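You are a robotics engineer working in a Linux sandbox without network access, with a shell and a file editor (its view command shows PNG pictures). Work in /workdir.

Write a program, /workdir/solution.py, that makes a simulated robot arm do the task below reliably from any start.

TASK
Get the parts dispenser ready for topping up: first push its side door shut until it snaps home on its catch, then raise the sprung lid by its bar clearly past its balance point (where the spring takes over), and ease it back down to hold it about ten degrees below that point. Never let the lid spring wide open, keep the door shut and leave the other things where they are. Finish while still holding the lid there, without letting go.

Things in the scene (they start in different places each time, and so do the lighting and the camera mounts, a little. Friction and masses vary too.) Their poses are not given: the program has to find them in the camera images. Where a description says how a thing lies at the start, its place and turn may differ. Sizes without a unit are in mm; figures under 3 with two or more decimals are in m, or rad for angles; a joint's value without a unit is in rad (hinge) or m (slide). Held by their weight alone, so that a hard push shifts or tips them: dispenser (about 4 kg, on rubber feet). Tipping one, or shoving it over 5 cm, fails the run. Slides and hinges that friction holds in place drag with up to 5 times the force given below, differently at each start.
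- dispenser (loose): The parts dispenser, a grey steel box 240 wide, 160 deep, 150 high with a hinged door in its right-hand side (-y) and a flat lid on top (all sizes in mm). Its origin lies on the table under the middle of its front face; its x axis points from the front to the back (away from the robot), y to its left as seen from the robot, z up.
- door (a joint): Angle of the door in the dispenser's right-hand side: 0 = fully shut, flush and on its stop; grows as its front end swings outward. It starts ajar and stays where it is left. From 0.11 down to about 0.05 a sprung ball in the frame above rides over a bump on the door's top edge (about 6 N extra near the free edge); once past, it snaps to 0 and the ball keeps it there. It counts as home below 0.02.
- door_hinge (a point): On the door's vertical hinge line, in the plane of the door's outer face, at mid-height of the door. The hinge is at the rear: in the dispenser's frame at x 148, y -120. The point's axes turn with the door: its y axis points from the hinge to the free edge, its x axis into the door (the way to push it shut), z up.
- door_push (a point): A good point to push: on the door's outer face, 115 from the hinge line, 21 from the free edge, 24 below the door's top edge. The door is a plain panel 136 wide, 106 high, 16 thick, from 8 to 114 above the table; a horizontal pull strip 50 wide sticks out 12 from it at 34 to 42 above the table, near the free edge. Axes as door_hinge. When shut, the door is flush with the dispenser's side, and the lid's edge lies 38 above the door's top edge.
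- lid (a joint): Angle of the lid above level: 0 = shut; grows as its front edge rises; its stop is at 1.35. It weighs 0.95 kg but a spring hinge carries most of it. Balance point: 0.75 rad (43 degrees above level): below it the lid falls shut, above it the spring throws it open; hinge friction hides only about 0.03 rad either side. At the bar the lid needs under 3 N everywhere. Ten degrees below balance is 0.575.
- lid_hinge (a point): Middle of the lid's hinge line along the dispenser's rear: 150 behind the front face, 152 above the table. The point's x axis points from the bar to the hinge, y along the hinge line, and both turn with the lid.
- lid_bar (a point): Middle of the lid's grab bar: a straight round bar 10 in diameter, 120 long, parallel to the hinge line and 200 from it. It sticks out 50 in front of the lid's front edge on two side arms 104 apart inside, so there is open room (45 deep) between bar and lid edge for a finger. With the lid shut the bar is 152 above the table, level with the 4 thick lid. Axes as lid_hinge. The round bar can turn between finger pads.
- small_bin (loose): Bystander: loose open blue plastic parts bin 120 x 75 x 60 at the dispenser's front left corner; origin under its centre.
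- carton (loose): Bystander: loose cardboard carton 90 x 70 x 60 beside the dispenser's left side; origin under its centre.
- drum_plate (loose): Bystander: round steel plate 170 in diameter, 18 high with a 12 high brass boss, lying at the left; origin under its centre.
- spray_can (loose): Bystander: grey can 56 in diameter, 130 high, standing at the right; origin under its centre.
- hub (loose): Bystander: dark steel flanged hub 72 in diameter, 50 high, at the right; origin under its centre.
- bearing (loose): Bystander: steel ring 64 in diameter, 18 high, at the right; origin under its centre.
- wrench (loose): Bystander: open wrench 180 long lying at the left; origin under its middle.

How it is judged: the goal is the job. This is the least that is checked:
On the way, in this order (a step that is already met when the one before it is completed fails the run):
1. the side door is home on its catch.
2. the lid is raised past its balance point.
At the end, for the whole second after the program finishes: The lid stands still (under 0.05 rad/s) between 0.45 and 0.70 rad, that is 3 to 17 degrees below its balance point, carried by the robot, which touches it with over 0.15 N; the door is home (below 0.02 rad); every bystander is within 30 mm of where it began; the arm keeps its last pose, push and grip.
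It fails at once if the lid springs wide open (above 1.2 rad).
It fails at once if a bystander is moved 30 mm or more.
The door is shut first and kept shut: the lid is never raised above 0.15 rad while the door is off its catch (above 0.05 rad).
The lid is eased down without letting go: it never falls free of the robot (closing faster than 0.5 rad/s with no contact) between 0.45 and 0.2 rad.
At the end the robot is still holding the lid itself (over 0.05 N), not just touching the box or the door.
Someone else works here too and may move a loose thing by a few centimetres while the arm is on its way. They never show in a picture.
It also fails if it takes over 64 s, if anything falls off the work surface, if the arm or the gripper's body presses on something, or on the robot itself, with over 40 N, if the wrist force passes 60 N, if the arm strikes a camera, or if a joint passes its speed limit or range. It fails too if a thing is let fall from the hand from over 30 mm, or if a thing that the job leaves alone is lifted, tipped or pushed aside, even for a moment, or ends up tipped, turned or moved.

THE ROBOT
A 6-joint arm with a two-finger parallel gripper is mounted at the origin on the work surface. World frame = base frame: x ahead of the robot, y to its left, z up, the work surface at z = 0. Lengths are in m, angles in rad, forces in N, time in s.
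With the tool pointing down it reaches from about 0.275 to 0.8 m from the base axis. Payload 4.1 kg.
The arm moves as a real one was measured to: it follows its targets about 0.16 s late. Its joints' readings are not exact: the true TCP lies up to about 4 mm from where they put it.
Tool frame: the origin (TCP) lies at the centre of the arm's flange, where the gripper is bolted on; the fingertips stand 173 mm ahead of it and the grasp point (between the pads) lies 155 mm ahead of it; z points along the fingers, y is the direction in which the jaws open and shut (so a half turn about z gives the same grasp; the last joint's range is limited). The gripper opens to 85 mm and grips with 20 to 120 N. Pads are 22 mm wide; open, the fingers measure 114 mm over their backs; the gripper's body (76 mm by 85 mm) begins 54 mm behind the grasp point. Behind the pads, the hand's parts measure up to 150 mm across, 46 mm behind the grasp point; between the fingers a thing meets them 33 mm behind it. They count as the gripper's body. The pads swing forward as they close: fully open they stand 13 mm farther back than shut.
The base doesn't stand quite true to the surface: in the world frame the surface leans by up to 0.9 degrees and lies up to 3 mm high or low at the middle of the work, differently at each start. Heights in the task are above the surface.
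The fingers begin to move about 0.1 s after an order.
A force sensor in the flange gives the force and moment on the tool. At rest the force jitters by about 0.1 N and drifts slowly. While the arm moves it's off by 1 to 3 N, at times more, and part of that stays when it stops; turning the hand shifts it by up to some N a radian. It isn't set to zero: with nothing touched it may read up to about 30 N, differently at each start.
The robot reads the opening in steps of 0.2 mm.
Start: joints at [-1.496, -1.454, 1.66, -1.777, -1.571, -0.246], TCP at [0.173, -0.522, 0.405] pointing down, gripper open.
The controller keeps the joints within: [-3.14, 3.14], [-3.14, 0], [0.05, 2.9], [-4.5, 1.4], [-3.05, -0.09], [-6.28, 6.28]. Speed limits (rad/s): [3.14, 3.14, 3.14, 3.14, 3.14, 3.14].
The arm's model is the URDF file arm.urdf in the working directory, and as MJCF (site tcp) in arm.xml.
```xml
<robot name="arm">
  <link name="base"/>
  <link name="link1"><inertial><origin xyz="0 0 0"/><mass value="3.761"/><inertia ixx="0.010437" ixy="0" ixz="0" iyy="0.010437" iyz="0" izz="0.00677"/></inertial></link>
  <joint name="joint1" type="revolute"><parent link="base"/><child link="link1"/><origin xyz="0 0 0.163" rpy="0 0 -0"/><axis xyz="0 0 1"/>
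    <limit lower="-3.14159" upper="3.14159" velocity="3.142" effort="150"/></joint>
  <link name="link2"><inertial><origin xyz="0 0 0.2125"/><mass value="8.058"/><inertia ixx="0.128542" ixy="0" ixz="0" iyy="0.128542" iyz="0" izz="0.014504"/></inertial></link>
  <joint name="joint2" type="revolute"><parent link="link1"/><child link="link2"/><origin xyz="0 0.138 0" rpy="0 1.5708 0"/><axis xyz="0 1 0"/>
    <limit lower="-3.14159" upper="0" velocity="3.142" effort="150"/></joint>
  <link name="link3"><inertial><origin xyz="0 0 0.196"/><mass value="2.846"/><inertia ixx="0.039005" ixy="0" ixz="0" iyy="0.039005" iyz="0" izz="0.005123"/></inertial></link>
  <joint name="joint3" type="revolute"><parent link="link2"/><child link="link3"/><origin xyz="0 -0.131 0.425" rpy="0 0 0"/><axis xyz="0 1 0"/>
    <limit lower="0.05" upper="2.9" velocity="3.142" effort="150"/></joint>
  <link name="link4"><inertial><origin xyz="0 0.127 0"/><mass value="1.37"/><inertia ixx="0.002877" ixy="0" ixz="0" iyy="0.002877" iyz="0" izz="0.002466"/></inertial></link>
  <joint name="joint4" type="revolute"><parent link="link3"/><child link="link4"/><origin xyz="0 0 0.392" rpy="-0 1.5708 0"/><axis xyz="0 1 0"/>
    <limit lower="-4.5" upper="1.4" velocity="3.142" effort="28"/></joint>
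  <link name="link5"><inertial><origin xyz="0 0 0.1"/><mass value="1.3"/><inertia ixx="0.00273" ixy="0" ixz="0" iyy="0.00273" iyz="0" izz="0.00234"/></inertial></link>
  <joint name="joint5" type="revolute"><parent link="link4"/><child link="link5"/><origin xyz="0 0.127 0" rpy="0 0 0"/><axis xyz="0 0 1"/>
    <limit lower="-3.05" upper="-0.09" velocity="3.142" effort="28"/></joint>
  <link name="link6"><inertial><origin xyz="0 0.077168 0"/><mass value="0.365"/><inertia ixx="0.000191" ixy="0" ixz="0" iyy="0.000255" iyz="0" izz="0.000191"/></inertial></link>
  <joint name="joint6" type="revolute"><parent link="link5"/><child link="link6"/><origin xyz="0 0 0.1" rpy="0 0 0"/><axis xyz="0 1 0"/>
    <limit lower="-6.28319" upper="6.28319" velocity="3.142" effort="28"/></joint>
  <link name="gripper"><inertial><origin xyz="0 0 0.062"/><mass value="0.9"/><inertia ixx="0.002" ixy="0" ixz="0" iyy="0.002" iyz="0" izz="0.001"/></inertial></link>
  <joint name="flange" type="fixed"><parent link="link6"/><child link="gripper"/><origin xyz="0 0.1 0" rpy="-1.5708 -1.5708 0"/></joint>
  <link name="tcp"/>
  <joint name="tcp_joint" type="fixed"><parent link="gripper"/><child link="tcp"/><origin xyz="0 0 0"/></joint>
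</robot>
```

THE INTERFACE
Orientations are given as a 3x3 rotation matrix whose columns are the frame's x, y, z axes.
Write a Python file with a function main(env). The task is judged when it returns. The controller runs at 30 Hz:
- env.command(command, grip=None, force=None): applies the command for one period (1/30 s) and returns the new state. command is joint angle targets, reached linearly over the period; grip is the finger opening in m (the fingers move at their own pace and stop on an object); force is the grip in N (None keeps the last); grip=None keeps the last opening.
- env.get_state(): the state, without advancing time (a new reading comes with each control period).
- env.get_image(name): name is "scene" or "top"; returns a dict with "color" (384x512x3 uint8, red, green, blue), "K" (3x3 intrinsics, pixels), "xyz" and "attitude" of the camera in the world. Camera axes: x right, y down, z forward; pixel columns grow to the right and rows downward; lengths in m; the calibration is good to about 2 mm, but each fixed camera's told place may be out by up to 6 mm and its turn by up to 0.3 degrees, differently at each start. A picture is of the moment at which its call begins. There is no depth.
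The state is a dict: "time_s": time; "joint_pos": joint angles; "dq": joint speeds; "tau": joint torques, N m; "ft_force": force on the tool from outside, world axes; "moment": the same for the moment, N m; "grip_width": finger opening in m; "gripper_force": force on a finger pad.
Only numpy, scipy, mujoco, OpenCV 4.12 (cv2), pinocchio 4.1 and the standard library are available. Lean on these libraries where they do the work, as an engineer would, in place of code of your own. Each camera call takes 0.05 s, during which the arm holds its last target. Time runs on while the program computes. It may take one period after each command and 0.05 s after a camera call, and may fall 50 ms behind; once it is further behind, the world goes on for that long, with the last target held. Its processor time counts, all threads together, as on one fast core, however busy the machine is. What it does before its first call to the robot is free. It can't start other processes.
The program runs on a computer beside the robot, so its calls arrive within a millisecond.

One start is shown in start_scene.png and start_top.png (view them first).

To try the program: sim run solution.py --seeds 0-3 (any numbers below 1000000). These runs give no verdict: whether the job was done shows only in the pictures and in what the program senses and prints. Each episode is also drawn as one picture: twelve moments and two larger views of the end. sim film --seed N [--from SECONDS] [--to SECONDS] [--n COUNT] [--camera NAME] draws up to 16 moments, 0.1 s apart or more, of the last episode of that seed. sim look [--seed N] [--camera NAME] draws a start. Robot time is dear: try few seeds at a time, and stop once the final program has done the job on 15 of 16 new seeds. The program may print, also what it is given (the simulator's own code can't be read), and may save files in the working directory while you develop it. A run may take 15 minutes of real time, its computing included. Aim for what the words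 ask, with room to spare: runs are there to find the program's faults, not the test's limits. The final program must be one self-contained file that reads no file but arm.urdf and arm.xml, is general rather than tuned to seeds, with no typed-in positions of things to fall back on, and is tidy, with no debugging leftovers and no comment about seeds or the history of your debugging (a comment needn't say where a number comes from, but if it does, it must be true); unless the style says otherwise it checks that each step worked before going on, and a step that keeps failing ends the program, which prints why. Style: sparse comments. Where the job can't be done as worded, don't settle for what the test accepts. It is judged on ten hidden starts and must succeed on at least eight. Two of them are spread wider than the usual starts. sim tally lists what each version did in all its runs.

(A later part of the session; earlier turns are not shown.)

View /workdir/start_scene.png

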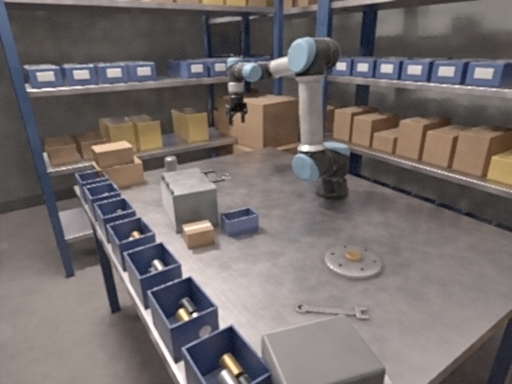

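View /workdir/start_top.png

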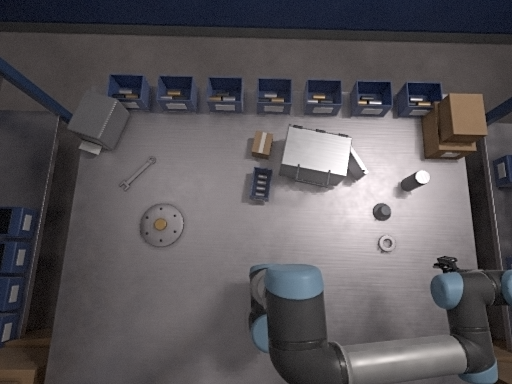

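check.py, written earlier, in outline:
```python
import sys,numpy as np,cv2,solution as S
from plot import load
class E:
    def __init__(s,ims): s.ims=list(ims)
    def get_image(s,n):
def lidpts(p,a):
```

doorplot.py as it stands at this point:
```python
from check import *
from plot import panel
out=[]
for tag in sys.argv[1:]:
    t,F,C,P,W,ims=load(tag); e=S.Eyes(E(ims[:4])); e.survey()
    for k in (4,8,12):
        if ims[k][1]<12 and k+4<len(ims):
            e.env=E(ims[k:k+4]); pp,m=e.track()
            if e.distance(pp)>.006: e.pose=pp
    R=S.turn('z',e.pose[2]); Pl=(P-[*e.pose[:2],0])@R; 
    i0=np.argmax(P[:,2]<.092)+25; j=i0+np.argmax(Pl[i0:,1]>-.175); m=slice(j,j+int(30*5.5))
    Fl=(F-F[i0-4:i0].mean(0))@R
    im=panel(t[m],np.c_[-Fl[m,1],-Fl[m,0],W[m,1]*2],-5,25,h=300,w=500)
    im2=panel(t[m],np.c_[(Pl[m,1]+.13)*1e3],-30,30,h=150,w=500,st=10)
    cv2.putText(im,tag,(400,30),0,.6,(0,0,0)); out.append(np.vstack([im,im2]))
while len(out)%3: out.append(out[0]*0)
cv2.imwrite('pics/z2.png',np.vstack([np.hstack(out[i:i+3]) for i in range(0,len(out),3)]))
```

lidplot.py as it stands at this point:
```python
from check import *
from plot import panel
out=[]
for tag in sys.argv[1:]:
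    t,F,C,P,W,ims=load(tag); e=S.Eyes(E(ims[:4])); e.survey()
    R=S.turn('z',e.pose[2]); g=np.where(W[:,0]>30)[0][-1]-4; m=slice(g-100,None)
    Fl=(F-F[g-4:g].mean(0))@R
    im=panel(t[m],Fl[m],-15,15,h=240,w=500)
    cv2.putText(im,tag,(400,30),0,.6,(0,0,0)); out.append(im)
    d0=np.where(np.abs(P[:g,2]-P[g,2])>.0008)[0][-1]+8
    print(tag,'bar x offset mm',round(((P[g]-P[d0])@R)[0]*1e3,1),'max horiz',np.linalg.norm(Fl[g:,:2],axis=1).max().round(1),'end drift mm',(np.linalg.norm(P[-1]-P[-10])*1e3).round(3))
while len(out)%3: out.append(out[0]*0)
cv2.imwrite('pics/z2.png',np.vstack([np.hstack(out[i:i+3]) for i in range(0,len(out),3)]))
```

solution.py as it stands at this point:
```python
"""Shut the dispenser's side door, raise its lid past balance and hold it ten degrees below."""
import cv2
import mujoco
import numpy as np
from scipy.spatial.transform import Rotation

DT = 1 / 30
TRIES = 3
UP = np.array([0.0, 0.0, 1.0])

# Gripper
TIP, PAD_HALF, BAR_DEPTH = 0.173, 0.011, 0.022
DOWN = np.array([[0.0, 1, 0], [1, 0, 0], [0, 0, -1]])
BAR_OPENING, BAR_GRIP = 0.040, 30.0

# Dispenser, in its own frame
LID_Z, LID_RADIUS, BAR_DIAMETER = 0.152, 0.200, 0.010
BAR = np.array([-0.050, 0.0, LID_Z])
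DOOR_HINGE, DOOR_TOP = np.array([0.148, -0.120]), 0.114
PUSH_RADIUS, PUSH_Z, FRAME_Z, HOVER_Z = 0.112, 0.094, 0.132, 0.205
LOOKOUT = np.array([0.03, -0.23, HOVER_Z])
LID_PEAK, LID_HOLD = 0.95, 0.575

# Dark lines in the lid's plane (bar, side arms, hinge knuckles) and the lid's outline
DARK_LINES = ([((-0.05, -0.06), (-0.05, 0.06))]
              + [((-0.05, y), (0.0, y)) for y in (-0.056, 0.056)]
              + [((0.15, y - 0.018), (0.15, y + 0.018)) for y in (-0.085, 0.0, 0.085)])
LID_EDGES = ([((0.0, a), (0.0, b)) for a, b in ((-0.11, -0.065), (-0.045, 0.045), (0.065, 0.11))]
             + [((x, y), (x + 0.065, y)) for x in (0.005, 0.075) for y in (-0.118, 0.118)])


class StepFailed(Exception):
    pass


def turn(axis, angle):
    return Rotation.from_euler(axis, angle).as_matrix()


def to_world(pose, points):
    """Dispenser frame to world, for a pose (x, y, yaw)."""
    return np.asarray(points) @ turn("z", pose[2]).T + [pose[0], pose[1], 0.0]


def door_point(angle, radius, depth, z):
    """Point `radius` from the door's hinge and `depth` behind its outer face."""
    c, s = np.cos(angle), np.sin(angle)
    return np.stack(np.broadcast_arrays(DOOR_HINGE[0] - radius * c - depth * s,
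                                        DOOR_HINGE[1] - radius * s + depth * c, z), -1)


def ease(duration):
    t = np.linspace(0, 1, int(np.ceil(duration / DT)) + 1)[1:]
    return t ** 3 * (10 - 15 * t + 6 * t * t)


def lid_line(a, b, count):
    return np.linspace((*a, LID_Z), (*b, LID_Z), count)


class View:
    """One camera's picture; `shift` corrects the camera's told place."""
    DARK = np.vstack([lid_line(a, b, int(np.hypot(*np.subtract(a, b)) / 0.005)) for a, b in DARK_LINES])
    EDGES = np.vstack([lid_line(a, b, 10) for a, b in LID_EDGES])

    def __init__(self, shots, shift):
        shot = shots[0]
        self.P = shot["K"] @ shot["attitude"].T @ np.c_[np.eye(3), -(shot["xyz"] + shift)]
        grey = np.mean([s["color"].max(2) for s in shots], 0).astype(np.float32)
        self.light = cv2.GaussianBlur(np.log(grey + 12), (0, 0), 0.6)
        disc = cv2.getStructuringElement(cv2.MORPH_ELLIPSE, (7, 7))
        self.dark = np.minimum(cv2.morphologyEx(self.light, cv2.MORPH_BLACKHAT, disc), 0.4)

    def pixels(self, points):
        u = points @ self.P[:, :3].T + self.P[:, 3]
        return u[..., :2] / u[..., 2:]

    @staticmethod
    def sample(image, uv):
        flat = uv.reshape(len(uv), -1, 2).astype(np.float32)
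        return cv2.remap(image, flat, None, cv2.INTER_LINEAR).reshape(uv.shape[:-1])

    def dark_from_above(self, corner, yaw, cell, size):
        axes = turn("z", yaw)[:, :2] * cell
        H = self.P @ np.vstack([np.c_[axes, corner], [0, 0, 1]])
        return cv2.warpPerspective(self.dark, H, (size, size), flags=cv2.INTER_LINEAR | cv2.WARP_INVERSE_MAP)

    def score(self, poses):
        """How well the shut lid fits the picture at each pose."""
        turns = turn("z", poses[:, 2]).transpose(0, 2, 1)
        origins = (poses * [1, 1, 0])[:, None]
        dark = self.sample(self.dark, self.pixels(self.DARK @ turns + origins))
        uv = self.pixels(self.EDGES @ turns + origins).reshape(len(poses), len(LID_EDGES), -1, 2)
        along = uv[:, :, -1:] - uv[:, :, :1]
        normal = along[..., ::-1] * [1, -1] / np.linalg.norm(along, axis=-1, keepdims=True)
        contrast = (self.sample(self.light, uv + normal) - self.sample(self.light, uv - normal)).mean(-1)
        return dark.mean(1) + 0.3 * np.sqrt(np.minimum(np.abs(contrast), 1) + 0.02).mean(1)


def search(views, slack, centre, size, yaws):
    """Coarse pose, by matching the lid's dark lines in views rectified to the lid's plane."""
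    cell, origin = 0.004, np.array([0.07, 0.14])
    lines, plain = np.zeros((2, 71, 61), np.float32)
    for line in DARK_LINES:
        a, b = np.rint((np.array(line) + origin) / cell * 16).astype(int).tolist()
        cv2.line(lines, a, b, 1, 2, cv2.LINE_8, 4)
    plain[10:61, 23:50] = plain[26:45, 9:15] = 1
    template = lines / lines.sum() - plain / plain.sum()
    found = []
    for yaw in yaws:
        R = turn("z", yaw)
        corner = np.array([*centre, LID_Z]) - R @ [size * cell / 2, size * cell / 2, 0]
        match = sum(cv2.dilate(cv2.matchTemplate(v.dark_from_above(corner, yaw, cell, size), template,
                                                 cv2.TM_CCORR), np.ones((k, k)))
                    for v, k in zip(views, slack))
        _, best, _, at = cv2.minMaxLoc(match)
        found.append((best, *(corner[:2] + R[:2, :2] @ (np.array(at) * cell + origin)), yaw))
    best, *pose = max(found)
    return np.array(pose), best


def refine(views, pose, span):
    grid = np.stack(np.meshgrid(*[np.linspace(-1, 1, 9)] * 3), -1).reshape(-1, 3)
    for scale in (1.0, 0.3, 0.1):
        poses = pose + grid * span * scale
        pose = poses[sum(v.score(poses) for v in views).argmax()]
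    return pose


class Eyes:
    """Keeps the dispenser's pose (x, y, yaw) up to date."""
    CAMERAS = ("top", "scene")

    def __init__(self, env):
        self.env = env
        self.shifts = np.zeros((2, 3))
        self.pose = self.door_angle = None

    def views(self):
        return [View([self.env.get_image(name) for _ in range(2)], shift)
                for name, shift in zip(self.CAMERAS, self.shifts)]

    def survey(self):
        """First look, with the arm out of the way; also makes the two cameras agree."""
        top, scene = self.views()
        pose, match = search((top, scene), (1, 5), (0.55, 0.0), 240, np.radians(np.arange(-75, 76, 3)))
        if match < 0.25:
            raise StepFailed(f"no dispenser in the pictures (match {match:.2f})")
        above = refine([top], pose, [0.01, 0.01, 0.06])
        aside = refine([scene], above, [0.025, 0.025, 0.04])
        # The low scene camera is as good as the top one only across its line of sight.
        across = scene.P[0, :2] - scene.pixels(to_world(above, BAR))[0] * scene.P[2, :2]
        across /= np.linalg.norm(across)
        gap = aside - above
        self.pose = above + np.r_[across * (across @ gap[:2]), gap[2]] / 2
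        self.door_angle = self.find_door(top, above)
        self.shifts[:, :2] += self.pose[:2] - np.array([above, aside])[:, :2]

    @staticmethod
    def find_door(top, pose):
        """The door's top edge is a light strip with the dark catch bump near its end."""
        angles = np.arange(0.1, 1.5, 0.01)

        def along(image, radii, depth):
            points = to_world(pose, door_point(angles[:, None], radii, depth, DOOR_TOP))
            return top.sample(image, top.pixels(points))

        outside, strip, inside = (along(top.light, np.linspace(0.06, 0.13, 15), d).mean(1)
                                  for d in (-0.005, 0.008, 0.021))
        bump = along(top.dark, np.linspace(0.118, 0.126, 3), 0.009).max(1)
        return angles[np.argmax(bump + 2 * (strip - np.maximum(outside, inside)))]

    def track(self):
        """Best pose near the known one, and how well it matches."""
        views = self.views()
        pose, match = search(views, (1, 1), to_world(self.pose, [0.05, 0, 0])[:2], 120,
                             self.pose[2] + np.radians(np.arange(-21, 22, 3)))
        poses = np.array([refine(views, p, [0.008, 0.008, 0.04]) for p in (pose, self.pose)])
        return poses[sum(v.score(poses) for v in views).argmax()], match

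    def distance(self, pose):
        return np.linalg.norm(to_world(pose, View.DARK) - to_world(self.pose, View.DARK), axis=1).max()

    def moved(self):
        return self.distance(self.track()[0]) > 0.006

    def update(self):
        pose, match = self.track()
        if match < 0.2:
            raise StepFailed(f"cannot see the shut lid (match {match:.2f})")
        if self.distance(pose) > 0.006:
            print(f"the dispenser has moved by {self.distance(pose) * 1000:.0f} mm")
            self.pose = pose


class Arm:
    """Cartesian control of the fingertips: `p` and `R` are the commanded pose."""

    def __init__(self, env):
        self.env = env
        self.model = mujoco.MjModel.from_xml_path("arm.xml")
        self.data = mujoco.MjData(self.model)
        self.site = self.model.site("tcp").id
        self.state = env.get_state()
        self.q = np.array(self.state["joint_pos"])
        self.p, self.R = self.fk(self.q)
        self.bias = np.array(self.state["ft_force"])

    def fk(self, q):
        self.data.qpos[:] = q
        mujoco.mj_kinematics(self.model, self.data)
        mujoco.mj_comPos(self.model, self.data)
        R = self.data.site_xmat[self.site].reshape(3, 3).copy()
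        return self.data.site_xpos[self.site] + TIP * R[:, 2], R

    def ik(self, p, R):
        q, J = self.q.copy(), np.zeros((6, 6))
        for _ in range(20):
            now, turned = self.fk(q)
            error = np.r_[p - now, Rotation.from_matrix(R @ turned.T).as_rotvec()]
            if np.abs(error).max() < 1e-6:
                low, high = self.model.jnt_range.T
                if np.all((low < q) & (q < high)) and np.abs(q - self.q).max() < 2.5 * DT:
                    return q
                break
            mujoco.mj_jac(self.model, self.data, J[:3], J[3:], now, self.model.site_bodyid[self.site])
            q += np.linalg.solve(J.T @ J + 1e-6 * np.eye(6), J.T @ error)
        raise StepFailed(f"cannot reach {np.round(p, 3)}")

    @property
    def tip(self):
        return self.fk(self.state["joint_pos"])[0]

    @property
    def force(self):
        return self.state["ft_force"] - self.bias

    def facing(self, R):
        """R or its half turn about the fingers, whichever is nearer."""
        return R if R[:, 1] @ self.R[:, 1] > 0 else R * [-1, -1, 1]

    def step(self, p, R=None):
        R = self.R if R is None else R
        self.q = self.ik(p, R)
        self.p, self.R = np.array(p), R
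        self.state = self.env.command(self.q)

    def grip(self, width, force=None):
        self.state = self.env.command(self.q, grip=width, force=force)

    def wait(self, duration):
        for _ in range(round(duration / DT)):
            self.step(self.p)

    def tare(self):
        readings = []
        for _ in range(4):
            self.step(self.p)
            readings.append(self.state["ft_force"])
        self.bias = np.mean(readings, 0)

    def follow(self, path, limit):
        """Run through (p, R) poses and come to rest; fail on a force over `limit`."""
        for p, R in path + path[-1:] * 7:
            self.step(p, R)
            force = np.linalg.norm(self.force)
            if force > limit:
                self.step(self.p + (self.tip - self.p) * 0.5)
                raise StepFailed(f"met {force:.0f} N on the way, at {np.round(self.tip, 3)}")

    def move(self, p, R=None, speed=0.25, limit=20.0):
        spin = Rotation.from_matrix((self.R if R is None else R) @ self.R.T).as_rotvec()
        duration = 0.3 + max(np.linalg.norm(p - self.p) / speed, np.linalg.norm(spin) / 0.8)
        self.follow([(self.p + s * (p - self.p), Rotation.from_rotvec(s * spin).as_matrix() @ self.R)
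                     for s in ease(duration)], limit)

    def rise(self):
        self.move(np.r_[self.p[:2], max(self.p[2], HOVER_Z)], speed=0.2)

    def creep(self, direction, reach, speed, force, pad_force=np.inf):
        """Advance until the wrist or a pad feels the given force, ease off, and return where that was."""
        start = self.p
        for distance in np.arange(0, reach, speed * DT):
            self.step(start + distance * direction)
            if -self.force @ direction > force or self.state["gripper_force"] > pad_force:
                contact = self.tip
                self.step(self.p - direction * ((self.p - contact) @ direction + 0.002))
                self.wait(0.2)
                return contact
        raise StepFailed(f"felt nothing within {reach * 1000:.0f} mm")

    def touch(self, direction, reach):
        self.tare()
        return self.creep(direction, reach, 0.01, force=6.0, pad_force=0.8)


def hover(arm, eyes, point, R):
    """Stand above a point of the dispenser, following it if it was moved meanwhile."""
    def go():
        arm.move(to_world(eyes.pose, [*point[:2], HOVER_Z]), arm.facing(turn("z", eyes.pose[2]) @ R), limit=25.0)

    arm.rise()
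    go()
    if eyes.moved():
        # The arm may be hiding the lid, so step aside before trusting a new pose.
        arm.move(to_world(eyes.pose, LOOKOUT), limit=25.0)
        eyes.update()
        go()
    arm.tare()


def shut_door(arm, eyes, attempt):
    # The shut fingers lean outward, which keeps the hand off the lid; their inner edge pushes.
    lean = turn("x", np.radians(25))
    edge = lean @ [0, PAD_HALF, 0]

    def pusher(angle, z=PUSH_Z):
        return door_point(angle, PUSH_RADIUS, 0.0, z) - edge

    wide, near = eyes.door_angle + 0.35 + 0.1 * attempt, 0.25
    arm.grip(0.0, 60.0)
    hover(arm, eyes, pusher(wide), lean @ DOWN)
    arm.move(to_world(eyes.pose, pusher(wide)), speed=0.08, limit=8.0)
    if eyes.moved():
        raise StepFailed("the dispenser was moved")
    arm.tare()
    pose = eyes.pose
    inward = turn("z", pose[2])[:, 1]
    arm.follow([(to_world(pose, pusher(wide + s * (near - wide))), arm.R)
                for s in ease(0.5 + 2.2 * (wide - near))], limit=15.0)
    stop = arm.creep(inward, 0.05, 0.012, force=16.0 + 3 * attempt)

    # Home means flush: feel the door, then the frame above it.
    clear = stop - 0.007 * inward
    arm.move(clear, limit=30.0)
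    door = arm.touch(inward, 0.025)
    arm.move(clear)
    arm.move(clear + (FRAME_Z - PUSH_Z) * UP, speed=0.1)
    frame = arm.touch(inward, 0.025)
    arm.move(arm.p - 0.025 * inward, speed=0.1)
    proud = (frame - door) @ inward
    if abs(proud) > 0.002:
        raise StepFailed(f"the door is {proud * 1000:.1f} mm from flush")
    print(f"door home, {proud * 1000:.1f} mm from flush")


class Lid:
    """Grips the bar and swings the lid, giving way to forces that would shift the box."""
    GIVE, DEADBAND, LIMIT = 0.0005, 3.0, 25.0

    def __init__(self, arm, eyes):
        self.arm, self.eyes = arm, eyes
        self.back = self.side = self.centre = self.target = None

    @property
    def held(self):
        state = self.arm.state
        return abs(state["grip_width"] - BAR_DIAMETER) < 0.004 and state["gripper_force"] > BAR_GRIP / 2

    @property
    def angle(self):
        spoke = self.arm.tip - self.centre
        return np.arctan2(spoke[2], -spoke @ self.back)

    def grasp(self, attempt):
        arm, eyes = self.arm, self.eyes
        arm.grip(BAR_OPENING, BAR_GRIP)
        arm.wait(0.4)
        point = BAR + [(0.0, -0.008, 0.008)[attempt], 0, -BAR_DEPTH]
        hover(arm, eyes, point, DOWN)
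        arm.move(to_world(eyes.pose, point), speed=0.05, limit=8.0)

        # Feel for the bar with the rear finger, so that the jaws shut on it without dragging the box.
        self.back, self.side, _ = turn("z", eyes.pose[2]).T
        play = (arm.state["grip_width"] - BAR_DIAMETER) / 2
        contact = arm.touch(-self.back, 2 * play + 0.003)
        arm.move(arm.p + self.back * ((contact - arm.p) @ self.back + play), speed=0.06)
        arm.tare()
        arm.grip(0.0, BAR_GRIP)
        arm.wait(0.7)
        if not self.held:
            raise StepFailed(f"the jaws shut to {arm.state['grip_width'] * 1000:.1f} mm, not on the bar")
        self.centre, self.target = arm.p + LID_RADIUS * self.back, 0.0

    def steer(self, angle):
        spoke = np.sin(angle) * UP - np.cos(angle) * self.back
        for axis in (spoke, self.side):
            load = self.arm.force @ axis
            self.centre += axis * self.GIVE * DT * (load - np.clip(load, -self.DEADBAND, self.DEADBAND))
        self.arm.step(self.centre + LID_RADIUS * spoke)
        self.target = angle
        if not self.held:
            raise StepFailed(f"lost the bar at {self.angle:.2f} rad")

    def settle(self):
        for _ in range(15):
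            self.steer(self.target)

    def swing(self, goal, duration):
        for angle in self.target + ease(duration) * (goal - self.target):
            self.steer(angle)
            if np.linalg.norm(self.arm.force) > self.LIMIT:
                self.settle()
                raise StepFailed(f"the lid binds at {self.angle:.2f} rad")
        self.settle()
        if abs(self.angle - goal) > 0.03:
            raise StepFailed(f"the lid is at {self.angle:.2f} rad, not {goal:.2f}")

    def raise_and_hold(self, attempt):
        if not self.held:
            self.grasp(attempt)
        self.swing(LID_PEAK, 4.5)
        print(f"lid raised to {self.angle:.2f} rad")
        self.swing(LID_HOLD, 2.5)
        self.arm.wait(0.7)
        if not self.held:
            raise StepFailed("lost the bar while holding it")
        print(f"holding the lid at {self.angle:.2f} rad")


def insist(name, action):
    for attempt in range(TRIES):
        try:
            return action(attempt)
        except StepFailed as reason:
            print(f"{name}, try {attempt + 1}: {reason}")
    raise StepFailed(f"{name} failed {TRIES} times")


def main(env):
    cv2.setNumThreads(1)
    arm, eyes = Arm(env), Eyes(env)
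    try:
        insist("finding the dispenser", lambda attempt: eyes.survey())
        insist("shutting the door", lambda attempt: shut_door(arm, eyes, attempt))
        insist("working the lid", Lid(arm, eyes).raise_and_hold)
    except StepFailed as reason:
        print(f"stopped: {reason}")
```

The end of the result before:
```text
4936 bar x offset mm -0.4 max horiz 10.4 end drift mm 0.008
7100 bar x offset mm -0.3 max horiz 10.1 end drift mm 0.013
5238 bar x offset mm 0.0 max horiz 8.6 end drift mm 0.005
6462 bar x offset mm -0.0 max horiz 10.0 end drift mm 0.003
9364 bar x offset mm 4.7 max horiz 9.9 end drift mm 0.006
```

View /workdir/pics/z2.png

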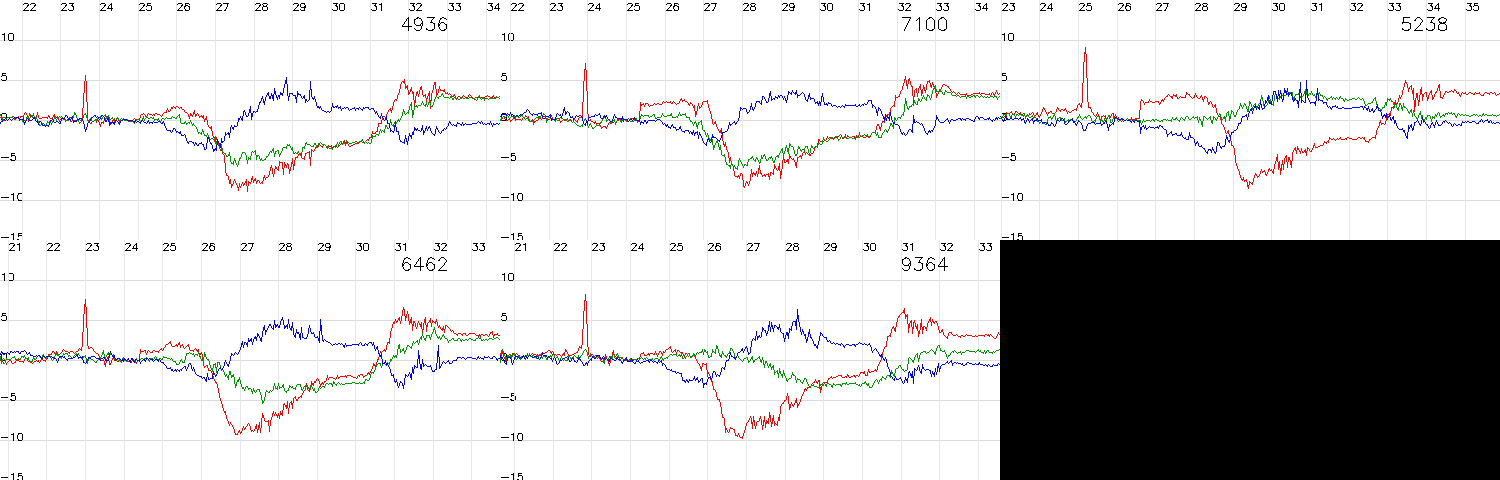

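```bash
cd /workdir; cat > slip.py <<'E'
from check import *
np.set_printoptions(precision=1,suppress=True,linewidth=200)
for tag in sys.argv[1:]:
    t,F,C,P,W,ims=load(tag); e=S.Eyes(E(ims[:4])); e.survey()
    R=S.turn('z',e.pose[2]); g=np.where(W[:,0]>30)[0][-1]+15
    Q=(P[g:]-P[g])@R-[.2,0,0]; a=np.arctan2(Q[:,2],-Q[:,0]); r=(np.hypot(Q[:,0],Q[:,2])-.2)*1e3; k=a.argmax()
    up=np.interp([.1,.2,.3,.4,.5,.6,.7,.8,.9],a[:k],r[:k]); print(tag,'dr up',up,'peak %.1f end %.1f'%(r[k],r[-1]),'slip peak %.1f end %.1f'%(r[k]/np.sin(a[k]),r[-1]/np.sin(a[-1])),'angles %.3f %.3f'%(a[k],a[-1]),'dy',Q[[k,-1],1]*1e3)
E
python3 slip.py 4628 2294 4936 7100 5238 6462 9364
```

```text
4628 dr up [0.1 0.2 0.3 0.4 0.8 1.2 1.7 2.2 2.8] peak 3.2 end 2.8 slip peak 3.9 end 5.1 angles 0.945 0.578 dy [-0.5 -0.5]
2294 dr up [-0.  -0.1 -0.1  0.   0.1  0.4  0.7  1.2  1.7] peak 1.9 end 1.7 slip peak 2.4 end 3.1 angles 0.948 0.578 dy [0.  0.2]
4936 dr up [0.2 0.3 0.5 0.8 1.3 1.8 2.3 2.9 3.6] peak 4.0 end 3.3 slip peak 4.9 end 6.0 angles 0.944 0.578 dy [-1.8 -1.3]
7100 dr up [0.1 0.2 0.3 0.6 1.  1.4 1.9 2.5 3.1] peak 3.4 end 2.8 slip peak 4.2 end 5.2 angles 0.945 0.578 dy [-2.2 -1.6]
5238 dr up [0.1 0.1 0.2 0.3 0.7 1.1 1.6 2.1 2.7] peak 3.0 end 2.5 slip peak 3.7 end 4.6 angles 0.946 0.578 dy [0.4 0.1]
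6462 dr up [0.3 0.5 0.8 1.3 1.9 2.5 3.2 3.9 4.7] peak 5.0 end 4.0 slip peak 6.2 end 7.2 angles 0.941 0.577 dy [-0.9 -0.4]
9364 dr up [0.3 0.5 0.9 1.4 2.  2.6 3.2 4.  4.8] peak 5.1 end 4.0 slip peak 6.3 end 7.3 angles 0.942 0.577 dy [-0.4 -0.1]
```

```bash
cd /workdir; python3 - <<'E'
s=open('solution.py').read()
def rep(a,b):
    global s
    assert s.count(a)==1,a
    s=s.replace(a,b)
def between(a,b,new):
    global s
    i=s.index(a); j=s.index(b,i) if b else len(s); s=s[:i]+new+s[j:]
between("    def creep(self","def hover",'''    def creep(self, direction, reach, speed):
        """Advance slowly, yielding the distance gone, until the caller stops."""
        start = self.p
        for distance in np.arange(0, reach, speed * DT):
            self.step(start + distance * direction)
            yield distance
        raise StepFailed(f"felt nothing within {reach * 1000:.0f} mm")

    def ease_off(self, direction):
        self.step(self.p - direction * ((self.p - self.tip) @ direction + 0.002))
        self.wait(0.2)

    def touch(self, direction, reach):
        """Where the fingers first meet something."""
        self.tare()
        for _ in self.creep(direction, reach, 0.01):
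            if self.pad_load > 1.5 or -self.force @ direction > 6.0:
                contact = self.tip
                self.ease_off(direction)
                return contact


''')
rep('''    def facing(self, R):''','''    @property
    def pad_load(self):
        """Force on a single loaded pad: the gripper reports half of it."""
        return 2 * self.state["gripper_force"]

    def facing(self, R):''')
rep('''def shut_door(arm''','''def push_over_catch(arm, inward):
    """Push until the catch's load has come and gone; pressing on the stop would slide the box."""
    rise = None
    for distance in arm.creep(inward, 0.045, 0.012):
        push = -arm.force @ inward
        if rise is None:
            if arm.pad_load > 5.0 or push > 8.0:
                rise = distance
        elif arm.pad_load < 0.5 or push > 15.0 or distance - rise > 0.010:
            break
    arm.ease_off(inward)


def shut_door(arm''')
between("    stop = arm.creep","    arm.move(clear + (FRAME_Z",'''    push_over_catch(arm, inward)

    # Home means flush: feel the door, then the frame above it.
    door = arm.touch(inward, 0.015)
    clear = door - 0.007 * inward
    arm.move(clear)
''')
rep("frame = arm.touch(inward, 0.025)","frame = arm.touch(inward, 0.025)")
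rep("GIVE, DEADBAND, LIMIT = 0.0005, 3.0, 25.0","GIVE, DEADBAND, LIMIT = 0.0005, 2.0, 20.0\n    ROLL = 0.004  # the turning bar rolls down the pads, m per rad")
rep("        self.arm.step(self.centre + LID_RADIUS * spoke)","        self.centre += UP * self.ROLL * abs(angle - self.target)\n        self.arm.step(self.centre + LID_RADIUS * spoke)")
rep("self.swing(LID_PEAK, 4.5)","self.swing(LID_PEAK, 5.0)")
open('solution.py','w').write(s)
E
cat solution.py devtail.py > dev.py; sim run dev.py --seeds 10,3,9,15 | tee out.txt; T=$(grep -oP "log \K\d+" out.txt); python3 doorplot.py $T; cp pics/z2.png pics/z3.png; python3 lidplot.py $T; python3 check.py $T; python3 slip.py $T
```

View /workdir/pics/z3.png

View /workdir/pics/z2.png

```text
seed 10: ran (35.1 s, 0.37 s of it while the program computed)
  peaks (forces smoothed over 0.04 s; joint_speed as a share of its limit): {'wrist_N': 8.69, 'joint_speed': 0.28}
  printed:
    door home, -0.2 mm from flush
    lid raised to 0.95 rad
    holding the lid at 0.58 rad
    log 6434
seed 3: ran (35.23 s, 0.37 s of it while the program computed)
  peaks (forces smoothed over 0.04 s; joint_speed as a share of its limit): {'wrist_N': 10.06, 'joint_speed': 0.25}
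  printed:
    door home, 0.0 mm from flush
    lid raised to 0.95 rad
    holding the lid at 0.58 rad
    log 2681
seed 9: ran (36.17 s, 0.37 s of it while the program computed)
  peaks (forces smoothed over 0.04 s; joint_speed as a share of its limit): {'wrist_N': 9.54, 'joint_speed': 0.36}
  printed:
    door home, 0.1 mm from flush
    lid raised to 0.95 rad
    holding the lid at 0.58 rad
    log 9783
seed 15: ran (34.86 s, 0.36 s of it while the program computed)
  peaks (forces smoothed over 0.04 s; joint_speed as a share of its limit): {'wrist_N': 10.01, 'joint_speed': 0.33}
  printed:
    door home, -0.6 mm from flush
    lid raised to 0.95 rad
    holding the lid at 0.58 rad
    log 872
seed 3 drawn, picture: /workdir/pics/film_28_3.png
seed 9 drawn, picture: /workdir/pics/film_28_9.png
seed 10 drawn, picture: /workdir/pics/film_28_10.png
seed 15 drawn, picture: /workdir/pics/film_28_15.png
4 run
6434 bar x offset mm 2.6 max horiz 4.6 end drift mm 0.013
2681 bar x offset mm 0.6 max horiz 6.8 end drift mm 0.004
9783 bar x offset mm -3.7 max horiz 3.6 end drift mm 0.007
872 bar x offset mm 3.9 max horiz 6.8 end drift mm 0.01
   look 3.7 match 0.42 dist 0.7
   look 6.1 match 0.43 dist 0.4
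   look 18.5 match 0.23 dist 0.7
6434 [ 0.61  -0.032 -0.112] door 0.54 image lid angles [0.955 0.58 ] end width [ 8.9 29.4]
   look 3.7 match 0.49 dist 1.3
   look 6.2 match 0.47 dist 2.2
   look 18.4 match 0.4 dist 1.6
2681 [0.482 0.071 0.114] door 0.38 image lid angles [1.23  0.545] end width [ 8.7 29.2]
   look 4.2 match 0.56 dist 0.5
   look 6.6 match 0.56 dist 0.5
   look 18.9 match 0.43 dist 0.6
9783 [0.548 0.069 0.378] door 0.65 image lid angles [0.93  0.985] end width [ 8.9 29.5]
   look 3.8 match 0.47 dist 0.3
   look 6.2 match 0.46 dist 0.2
   look 18.4 match 0.42 dist 0.7
872 [ 0.504  0.151 -0.211] door 0.57 image lid angles [0.935 0.56 ] end width [ 8.9 29.2]
6434 dr up [-0.  -0.   0.   0.2  0.5  0.8  1.2  1.7  2.1] peak 2.5 end 1.9 slip peak 3.0 end 3.5 angles 0.961 0.597 dy [-0.1 -0.2]
2681 dr up [0.4 0.8 1.3 2.  2.7 3.4 4.2 5.1 6. ] peak 6.4 end 4.9 slip peak 7.9 end 8.7 angles 0.953 0.596 dy [0.4 0.1]
9783 dr up [-0.  -0.1 -0.   0.1  0.4  0.7  1.   1.4  1.9] peak 2.2 end 1.7 slip peak 2.7 end 3.0 angles 0.961 0.597 dy [-0.  0.]
872 dr up [0.2 0.3 0.5 0.9 1.3 1.8 2.4 3.  3.6] peak 4.0 end 3.3 slip peak 4.9 end 5.8 angles 0.958 0.597 dy [-2.8 -1.8]
```

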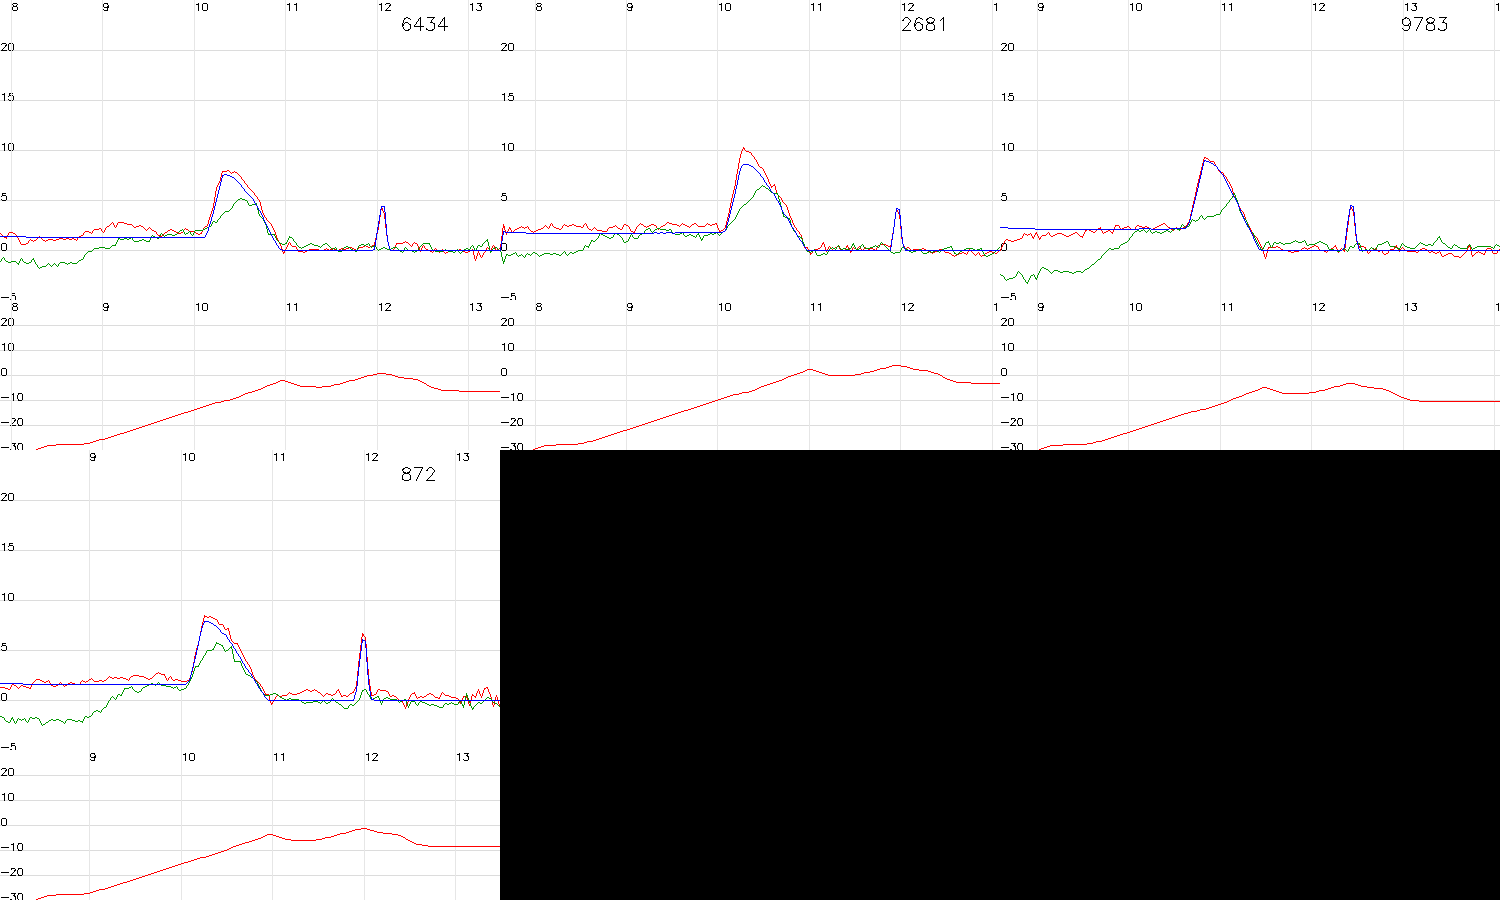

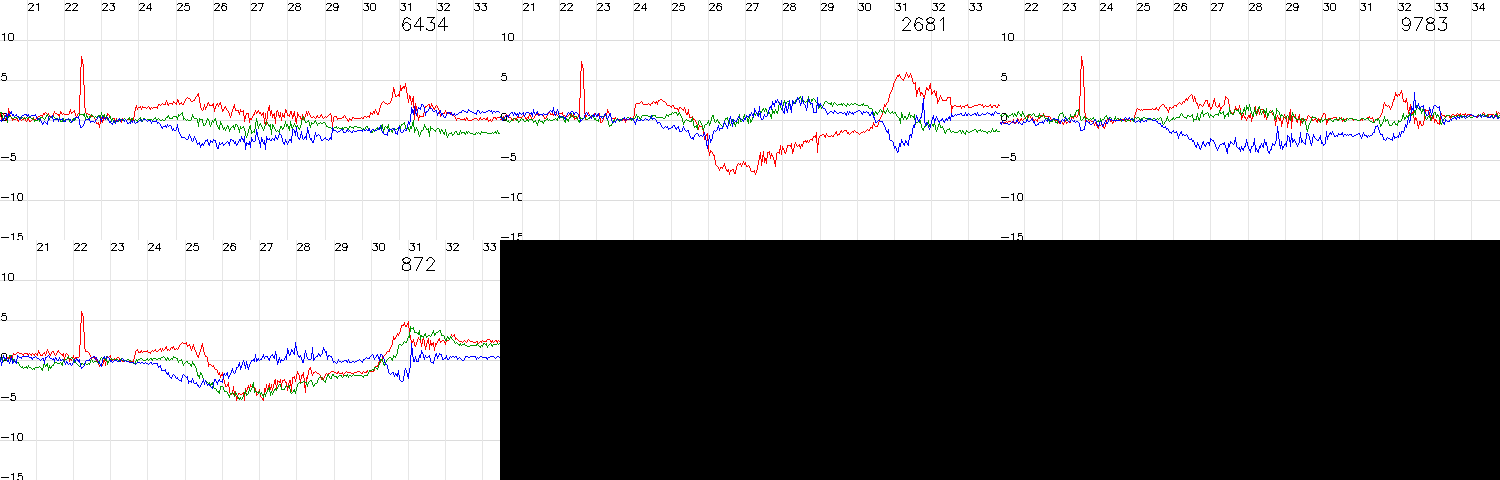

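View /workdir/pics/z.png

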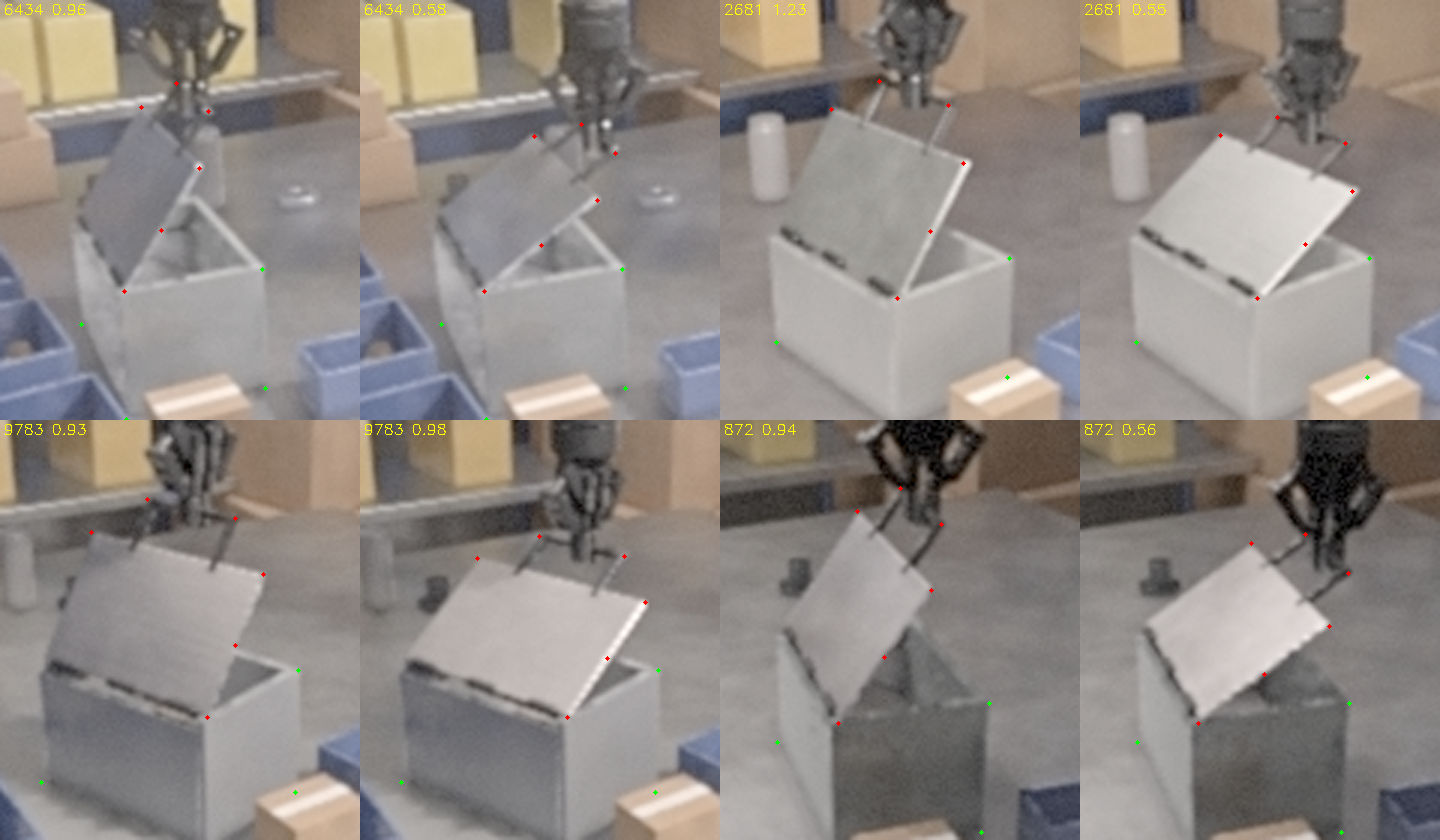

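```bash
cd /workdir; python3 - <<'E'
s=open('solution.py').read()
def rep(a,b):
    global s
    assert s.count(a)==1,a
    s=s.replace(a,b)
rep("np.radians(25)","np.radians(20)")
rep("0.112, 0.094, 0.132","0.112, 0.096, 0.132")
rep("(wide - near))], limit=15.0)","(wide - near))], limit=12.0)")
rep('''    """Push until the catch's load has come and gone; pressing on the stop would slide the box."""''',
'''    """Push until the catch's load has come and gone, as pressing on the stop would slide the box.

    Returns whether the snap was felt.
    """''')
rep('''            break
    arm.ease_off(inward)
''','''            break
    snapped = arm.pad_load < 0.5
    arm.ease_off(inward)
    return snapped
''')
rep("    push_over_catch(arm, inward)\n\n","    snapped = push_over_catch(arm, inward)\n\n")
rep('''    print(f"door home''','''    if not snapped and eyes.moved():
        raise StepFailed("no snap, and the dispenser was moved")
    print(f"door home''')
open('solution.py','w').write(s)
E
cat > reach.py <<'E'
import numpy as np,itertools,solution as S
class E:
    def __init__(s): s.q=np.array([-1.496,-1.454,1.66,-1.777,-1.571,-.246]); s.Q=[s.q]
    def get_state(s): return dict(joint_pos=s.q,ft_force=np.zeros(3),gripper_force=0)
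    def command(s,q,grip=None,force=None): s.q=q.copy(); s.Q.append(s.q); return s.get_state()
lo=np.full(6,9.);hi=-lo;vm=0
for x,y,yaw,d in itertools.product((.42,.62,.67),(-.14,.26),(-.8,0,.6),(.3,.9)):
    e=E(); a=S.Arm(e); p=np.array([x,y,yaw]); lean=S.turn('x',np.radians(20)); edge=lean@[0,.011,0]
    W=lambda q:S.to_world(p,q); pu=lambda an,z:W(S.door_point(an,.112,0.,z)-edge)
    try:
        st='hover';a.move(pu(d+.35,.205),a.facing(S.turn('z',yaw)@lean@S.DOWN));st='door';a.move(pu(d+.35,.096));a.move(pu(0,.096));a.rise()
        st='bar';a.move(W([-.05,0,.205]),a.facing(S.turn('z',yaw)@S.DOWN));a.move(W(S.LOOKOUT));a.move(W([-.05,0,.205]));a.move(W([-.05,0,.13]));st='lid';a.move(W([.034,0,.3]))
        Q=np.array(e.Q);lo=np.minimum(lo,Q.min(0));hi=np.maximum(hi,Q.max(0));vm=max(vm,np.abs(np.diff(Q,axis=0)).max()*30)
    except S.StepFailed as r: print(x,y,yaw,d,st,r)
print(lo.round(2),hi.round(2),vm)
E
python3 reach.py
```

```text
0.62 -0.14 0 0.9 hover cannot reach [ 0.717 -0.381  0.202]
0.62 -0.14 0.6 0.3 hover cannot reach [ 0.718 -0.296  0.204]
0.62 -0.14 0.6 0.9 hover cannot reach [ 0.705 -0.324  0.208]
0.62 0.26 0.6 0.9 hover cannot reach [0.805 0.088 0.203]
0.67 -0.14 0 0.9 hover cannot reach [ 0.706 -0.395  0.205]
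0.67 -0.14 0.6 0.3 hover cannot reach [ 0.706 -0.318  0.207]
0.67 -0.14 0.6 0.9 hover cannot reach [ 0.696 -0.341  0.21 ]
0.67 0.26 0.6 0.3 hover cannot reach [0.808 0.107 0.202]
0.67 0.26 0.6 0.9 hover cannot reach [0.806 0.047 0.205]
[-1.5  -2.29  0.35 -2.5  -1.59 -0.25] [ 0.38 -0.58  2.63 -1.12 -1.22  2.75] 1.6270190197018708
```

```bash
cd /workdir; python3 - <<'E'
s=open('solution.py').read()
def rep(a,b):
    global s
    assert s.count(a)==1,a
    s=s.replace(a,b)
rep('''    arm.grip(0.0, 60.0)
    hover(arm, eyes, pusher(wide), lean @ DOWN)''','''    # Near the end of the arm's reach the hand also leans back toward the robot.
    pitch = np.interp(np.linalg.norm(to_world(eyes.pose, pusher(wide))[:2]), FAR, (0.0, 0.45))
    arm.grip(0.0, 60.0)
    hover(arm, eyes, pusher(wide), lean @ turn("y", -pitch) @ DOWN)''')
rep("UP = np.array","FAR = (0.73, 0.83)\nUP = np.array")
open('solution.py','w').write(s)
r=open('reach.py').read()
r=r.replace("@lean@S.DOWN","@lean@S.turn('y',-np.interp(np.linalg.norm(pu(d+.35,0)[:2]),S.FAR,(0,.45)))@S.DOWN")
open('reach.py','w').write(r)
E
python3 reach.py
cat > faultA.py <<'E'

FAR=(0.3,0.4)
_sd=shut_door
def shut_door(arm,eyes,k):
    if k==0: eyes.pose=eyes.pose+[.025,-.025,.08]
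    _sd(arm,eyes,k)
    eyes.pose=eyes.pose+[-.03,.02,-.08]
E
cat > faultB.py <<'E'

_sd=shut_door
def shut_door(arm,eyes,k):
    _sd(arm,eyes,k)
    if k==0: raise StepFailed("injected")
E
cat > faultC.py <<'E'

_g=Lid.grasp
def _gg(self,k):
    global BAR
    b=BAR.copy()
    if k==0: BAR=BAR+[.022,0,0]
    try: _g(self,k)
    finally: BAR=b
Lid.grasp=_gg
E
for f in A:8 B:10 C:4; do cat solution.py fault${f%:*}.py devtail.py > dev${f%:*}.py; sim run dev${f%:*}.py --seeds ${f#*:}; done
```

```text
0.62 -0.14 0.6 0.9 hover cannot reach [ 0.818 -0.282  0.203]
0.67 -0.14 0.6 0.3 hover cannot reach [ 0.824 -0.273  0.202]
0.67 -0.14 0.6 0.9 hover cannot reach [ 0.799 -0.305  0.205]
[-1.5  -2.29  0.51 -2.5  -1.59 -0.25] [ 0.38 -0.59  2.63 -1.21 -1.02  2.75] 1.6270190197018708
seed 8: ran (41.74 s, 0.54 s of it while the program computed)
  peaks (forces smoothed over 0.04 s; joint_speed as a share of its limit): {'wrist_N': 9.72, 'joint_speed': 0.27}
  printed:
    the dispenser has moved by 39 mm
    door home, 0.0 mm from flush
    the dispenser has moved by 41 mm
    lid raised to 0.95 rad
    holding the lid at 0.58 rad
    log 5238
seed 8 drawn, picture: /workdir/pics/film_29_8.png
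1 run
seed 10: stopped at 64.00 s: out of time (64.0 s, 0.88 s of it while the program computed)
  peaks (forces smoothed over 0.04 s; joint_speed as a share of its limit): {'wrist_N': 13.21, 'joint_speed': 0.29}
  printed:
    door home, -0.2 mm from flush
    shutting the door, try 1: injected
    shutting the door, try 2: no snap, and the dispenser was moved
    the dispenser has moved by 10 mm
    door home, -0.3 mm from flush
    lid raised to 0.95 rad
seed 10 drawn, picture: /workdir/pics/film_30_10.png
1 run
seed 4: ran (23.06 s, 0.36 s of it while the program computed)
  peaks (forces smoothed over 0.04 s; joint_speed as a share of its limit): {'wrist_N': 38.74, 'joint_speed': 0.25}
  printed:
    door home, 0.1 mm from flush
    working the lid, try 1: met 10 N on the way, at [0.535 0.138 0.157]
    working the lid, try 2: met 38 N on the way, at [0.535 0.138 0.156]
    working the lid, try 3: met 32 N on the way, at [0.535 0.138 0.156]
    stopped: working the lid failed 3 times
    log 8891
seed 4 drawn, picture: /workdir/pics/film_31_4.png
1 run
```

```bash
cd /workdir; python3 - <<'E'
s=open('solution.py').read()
def rep(a,b):
    global s
    assert s.count(a)==1,a
    s=s.replace(a,b)
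def between(a,b,new):
    global s
    i=s.index(a); j=s.index(b,i) if b else len(s); s=s[:i]+new+s[j:]
between("    def follow(self","    def move(self",'''    def back_to(self, q):
        while (gap := np.abs(q - self.q).max()) > 1e-9:
            self.q = self.q + (q - self.q) * min(1.0, 1.5 * DT / gap)
            self.state = self.env.command(self.q)
        self.p, self.R = self.fk(self.q)
        self.wait(0.3)

    def follow(self, path, limit):
        """Run through (p, R) poses and come to rest; on a force over `limit`, back off and fail."""
        trail = deque([self.q], maxlen=12)
        for p, R in path + path[-1:] * 6:
            self.step(p, R)
            trail.append(self.q)
            force = np.linalg.norm(self.force)
            if force > limit:
                where = self.tip
                self.back_to(trail[0])
                raise StepFailed(f"met {force:.0f} N on the way, at {np.round(where, 3)}")

''')
rep("import cv2\n","from collections import deque\n\nimport cv2\n")
rep('''    def creep(self''','''    def descend(self, z, slow_below):
        self.move(np.r_[self.p[:2], slow_below], speed=0.1, limit=10.0)
        self.move(np.r_[self.p[:2], z], speed=0.025, limit=7.0)

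    def creep(self''')
rep("arm.move(to_world(eyes.pose, pusher(wide)), speed=0.08, limit=8.0)","arm.descend(pusher(wide)[2], slow_below=DOOR_TOP + 0.018)")
rep("arm.move(to_world(eyes.pose, point), speed=0.05, limit=8.0)","arm.descend(point[2], slow_below=LID_Z + 0.018)")
between("def push_over_catch","    snapped = arm.pad_load",'''def push_over_catch(arm, inward, extra):
    """Push with at most `extra` over the door's drag; returns whether the snap was felt.

    The push ends once the catch's load has come and gone: pressing on the stop would slide the box.
    """
    drag, rise = min(arm.pad_load, 4.0), None
    for distance in arm.creep(inward, 0.045, 0.012):
        # The wrist reading is less sure than the pads', and only matters if the pads miss the door.
        load = max(arm.pad_load, -arm.force @ inward - 4.0)
        if rise is None:
            if load > drag + 3.5:
                rise = distance
        elif load < 0.5 or load > drag + extra or distance - rise > 0.011:
            break
''')
rep("push_over_catch(arm, inward)\n","push_over_catch(arm, inward, 9.0 + attempt)\n")
open('solution.py','w').write(s)
E
cat > faultD.py <<'E'

_sd=shut_door
def shut_door(arm,eyes,k):
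    a=eyes.door_angle
    if k==0: eyes.door_angle=a-.40
    try: _sd(arm,eyes,k)
    finally: eyes.door_angle=a
E
for f in B:10 C:4 D:6; do cat solution.py fault${f%:*}.py devtail.py > dev${f%:*}.py; sim run dev${f%:*}.py --seeds ${f#*:} & done; wait
```

```text
seed 4: ran (41.0 s, 0.43 s of it while the program computed)
  peaks (forces smoothed over 0.04 s; joint_speed as a share of its limit): {'wrist_N': 12.52, 'joint_speed': 0.25}
  printed:
    door home, 0.0 mm from flush
    working the lid, try 1: met 7 N on the way, at [0.535 0.138 0.159]
    lid raised to 0.95 rad
    holding the lid at 0.58 rad
    log 8891
seed 4 drawn, picture: /workdir/pics/film_34_4.png
1 run
seed 6: ran (43.07 s, 0.47 s of it while the program computed)
  peaks (forces smoothed over 0.04 s; joint_speed as a share of its limit): {'wrist_N': 23.7, 'joint_speed': 0.28}
  printed:
    shutting the door, try 1: met 18 N on the way, at [ 0.61  -0.123  0.118]
    door home, -0.2 mm from flush
    lid raised to 0.95 rad
    holding the lid at 0.58 rad
    log 7192
seed 6 drawn, picture: /workdir/pics/film_33_6.png
1 run
seed 10: ran (52.53 s, 0.57 s of it while the program computed)
  peaks (forces smoothed over 0.04 s; joint_speed as a share of its limit): {'wrist_N': 12.12, 'joint_speed': 0.29}
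  printed:
    door home, -0.2 mm from flush
    shutting the door, try 1: injected
    door home, -0.2 mm from flush
    lid raised to 0.95 rad
    holding the lid at 0.58 rad
    log 6434
seed 10 drawn, picture: /workdir/pics/film_32_10.png
1 run
```

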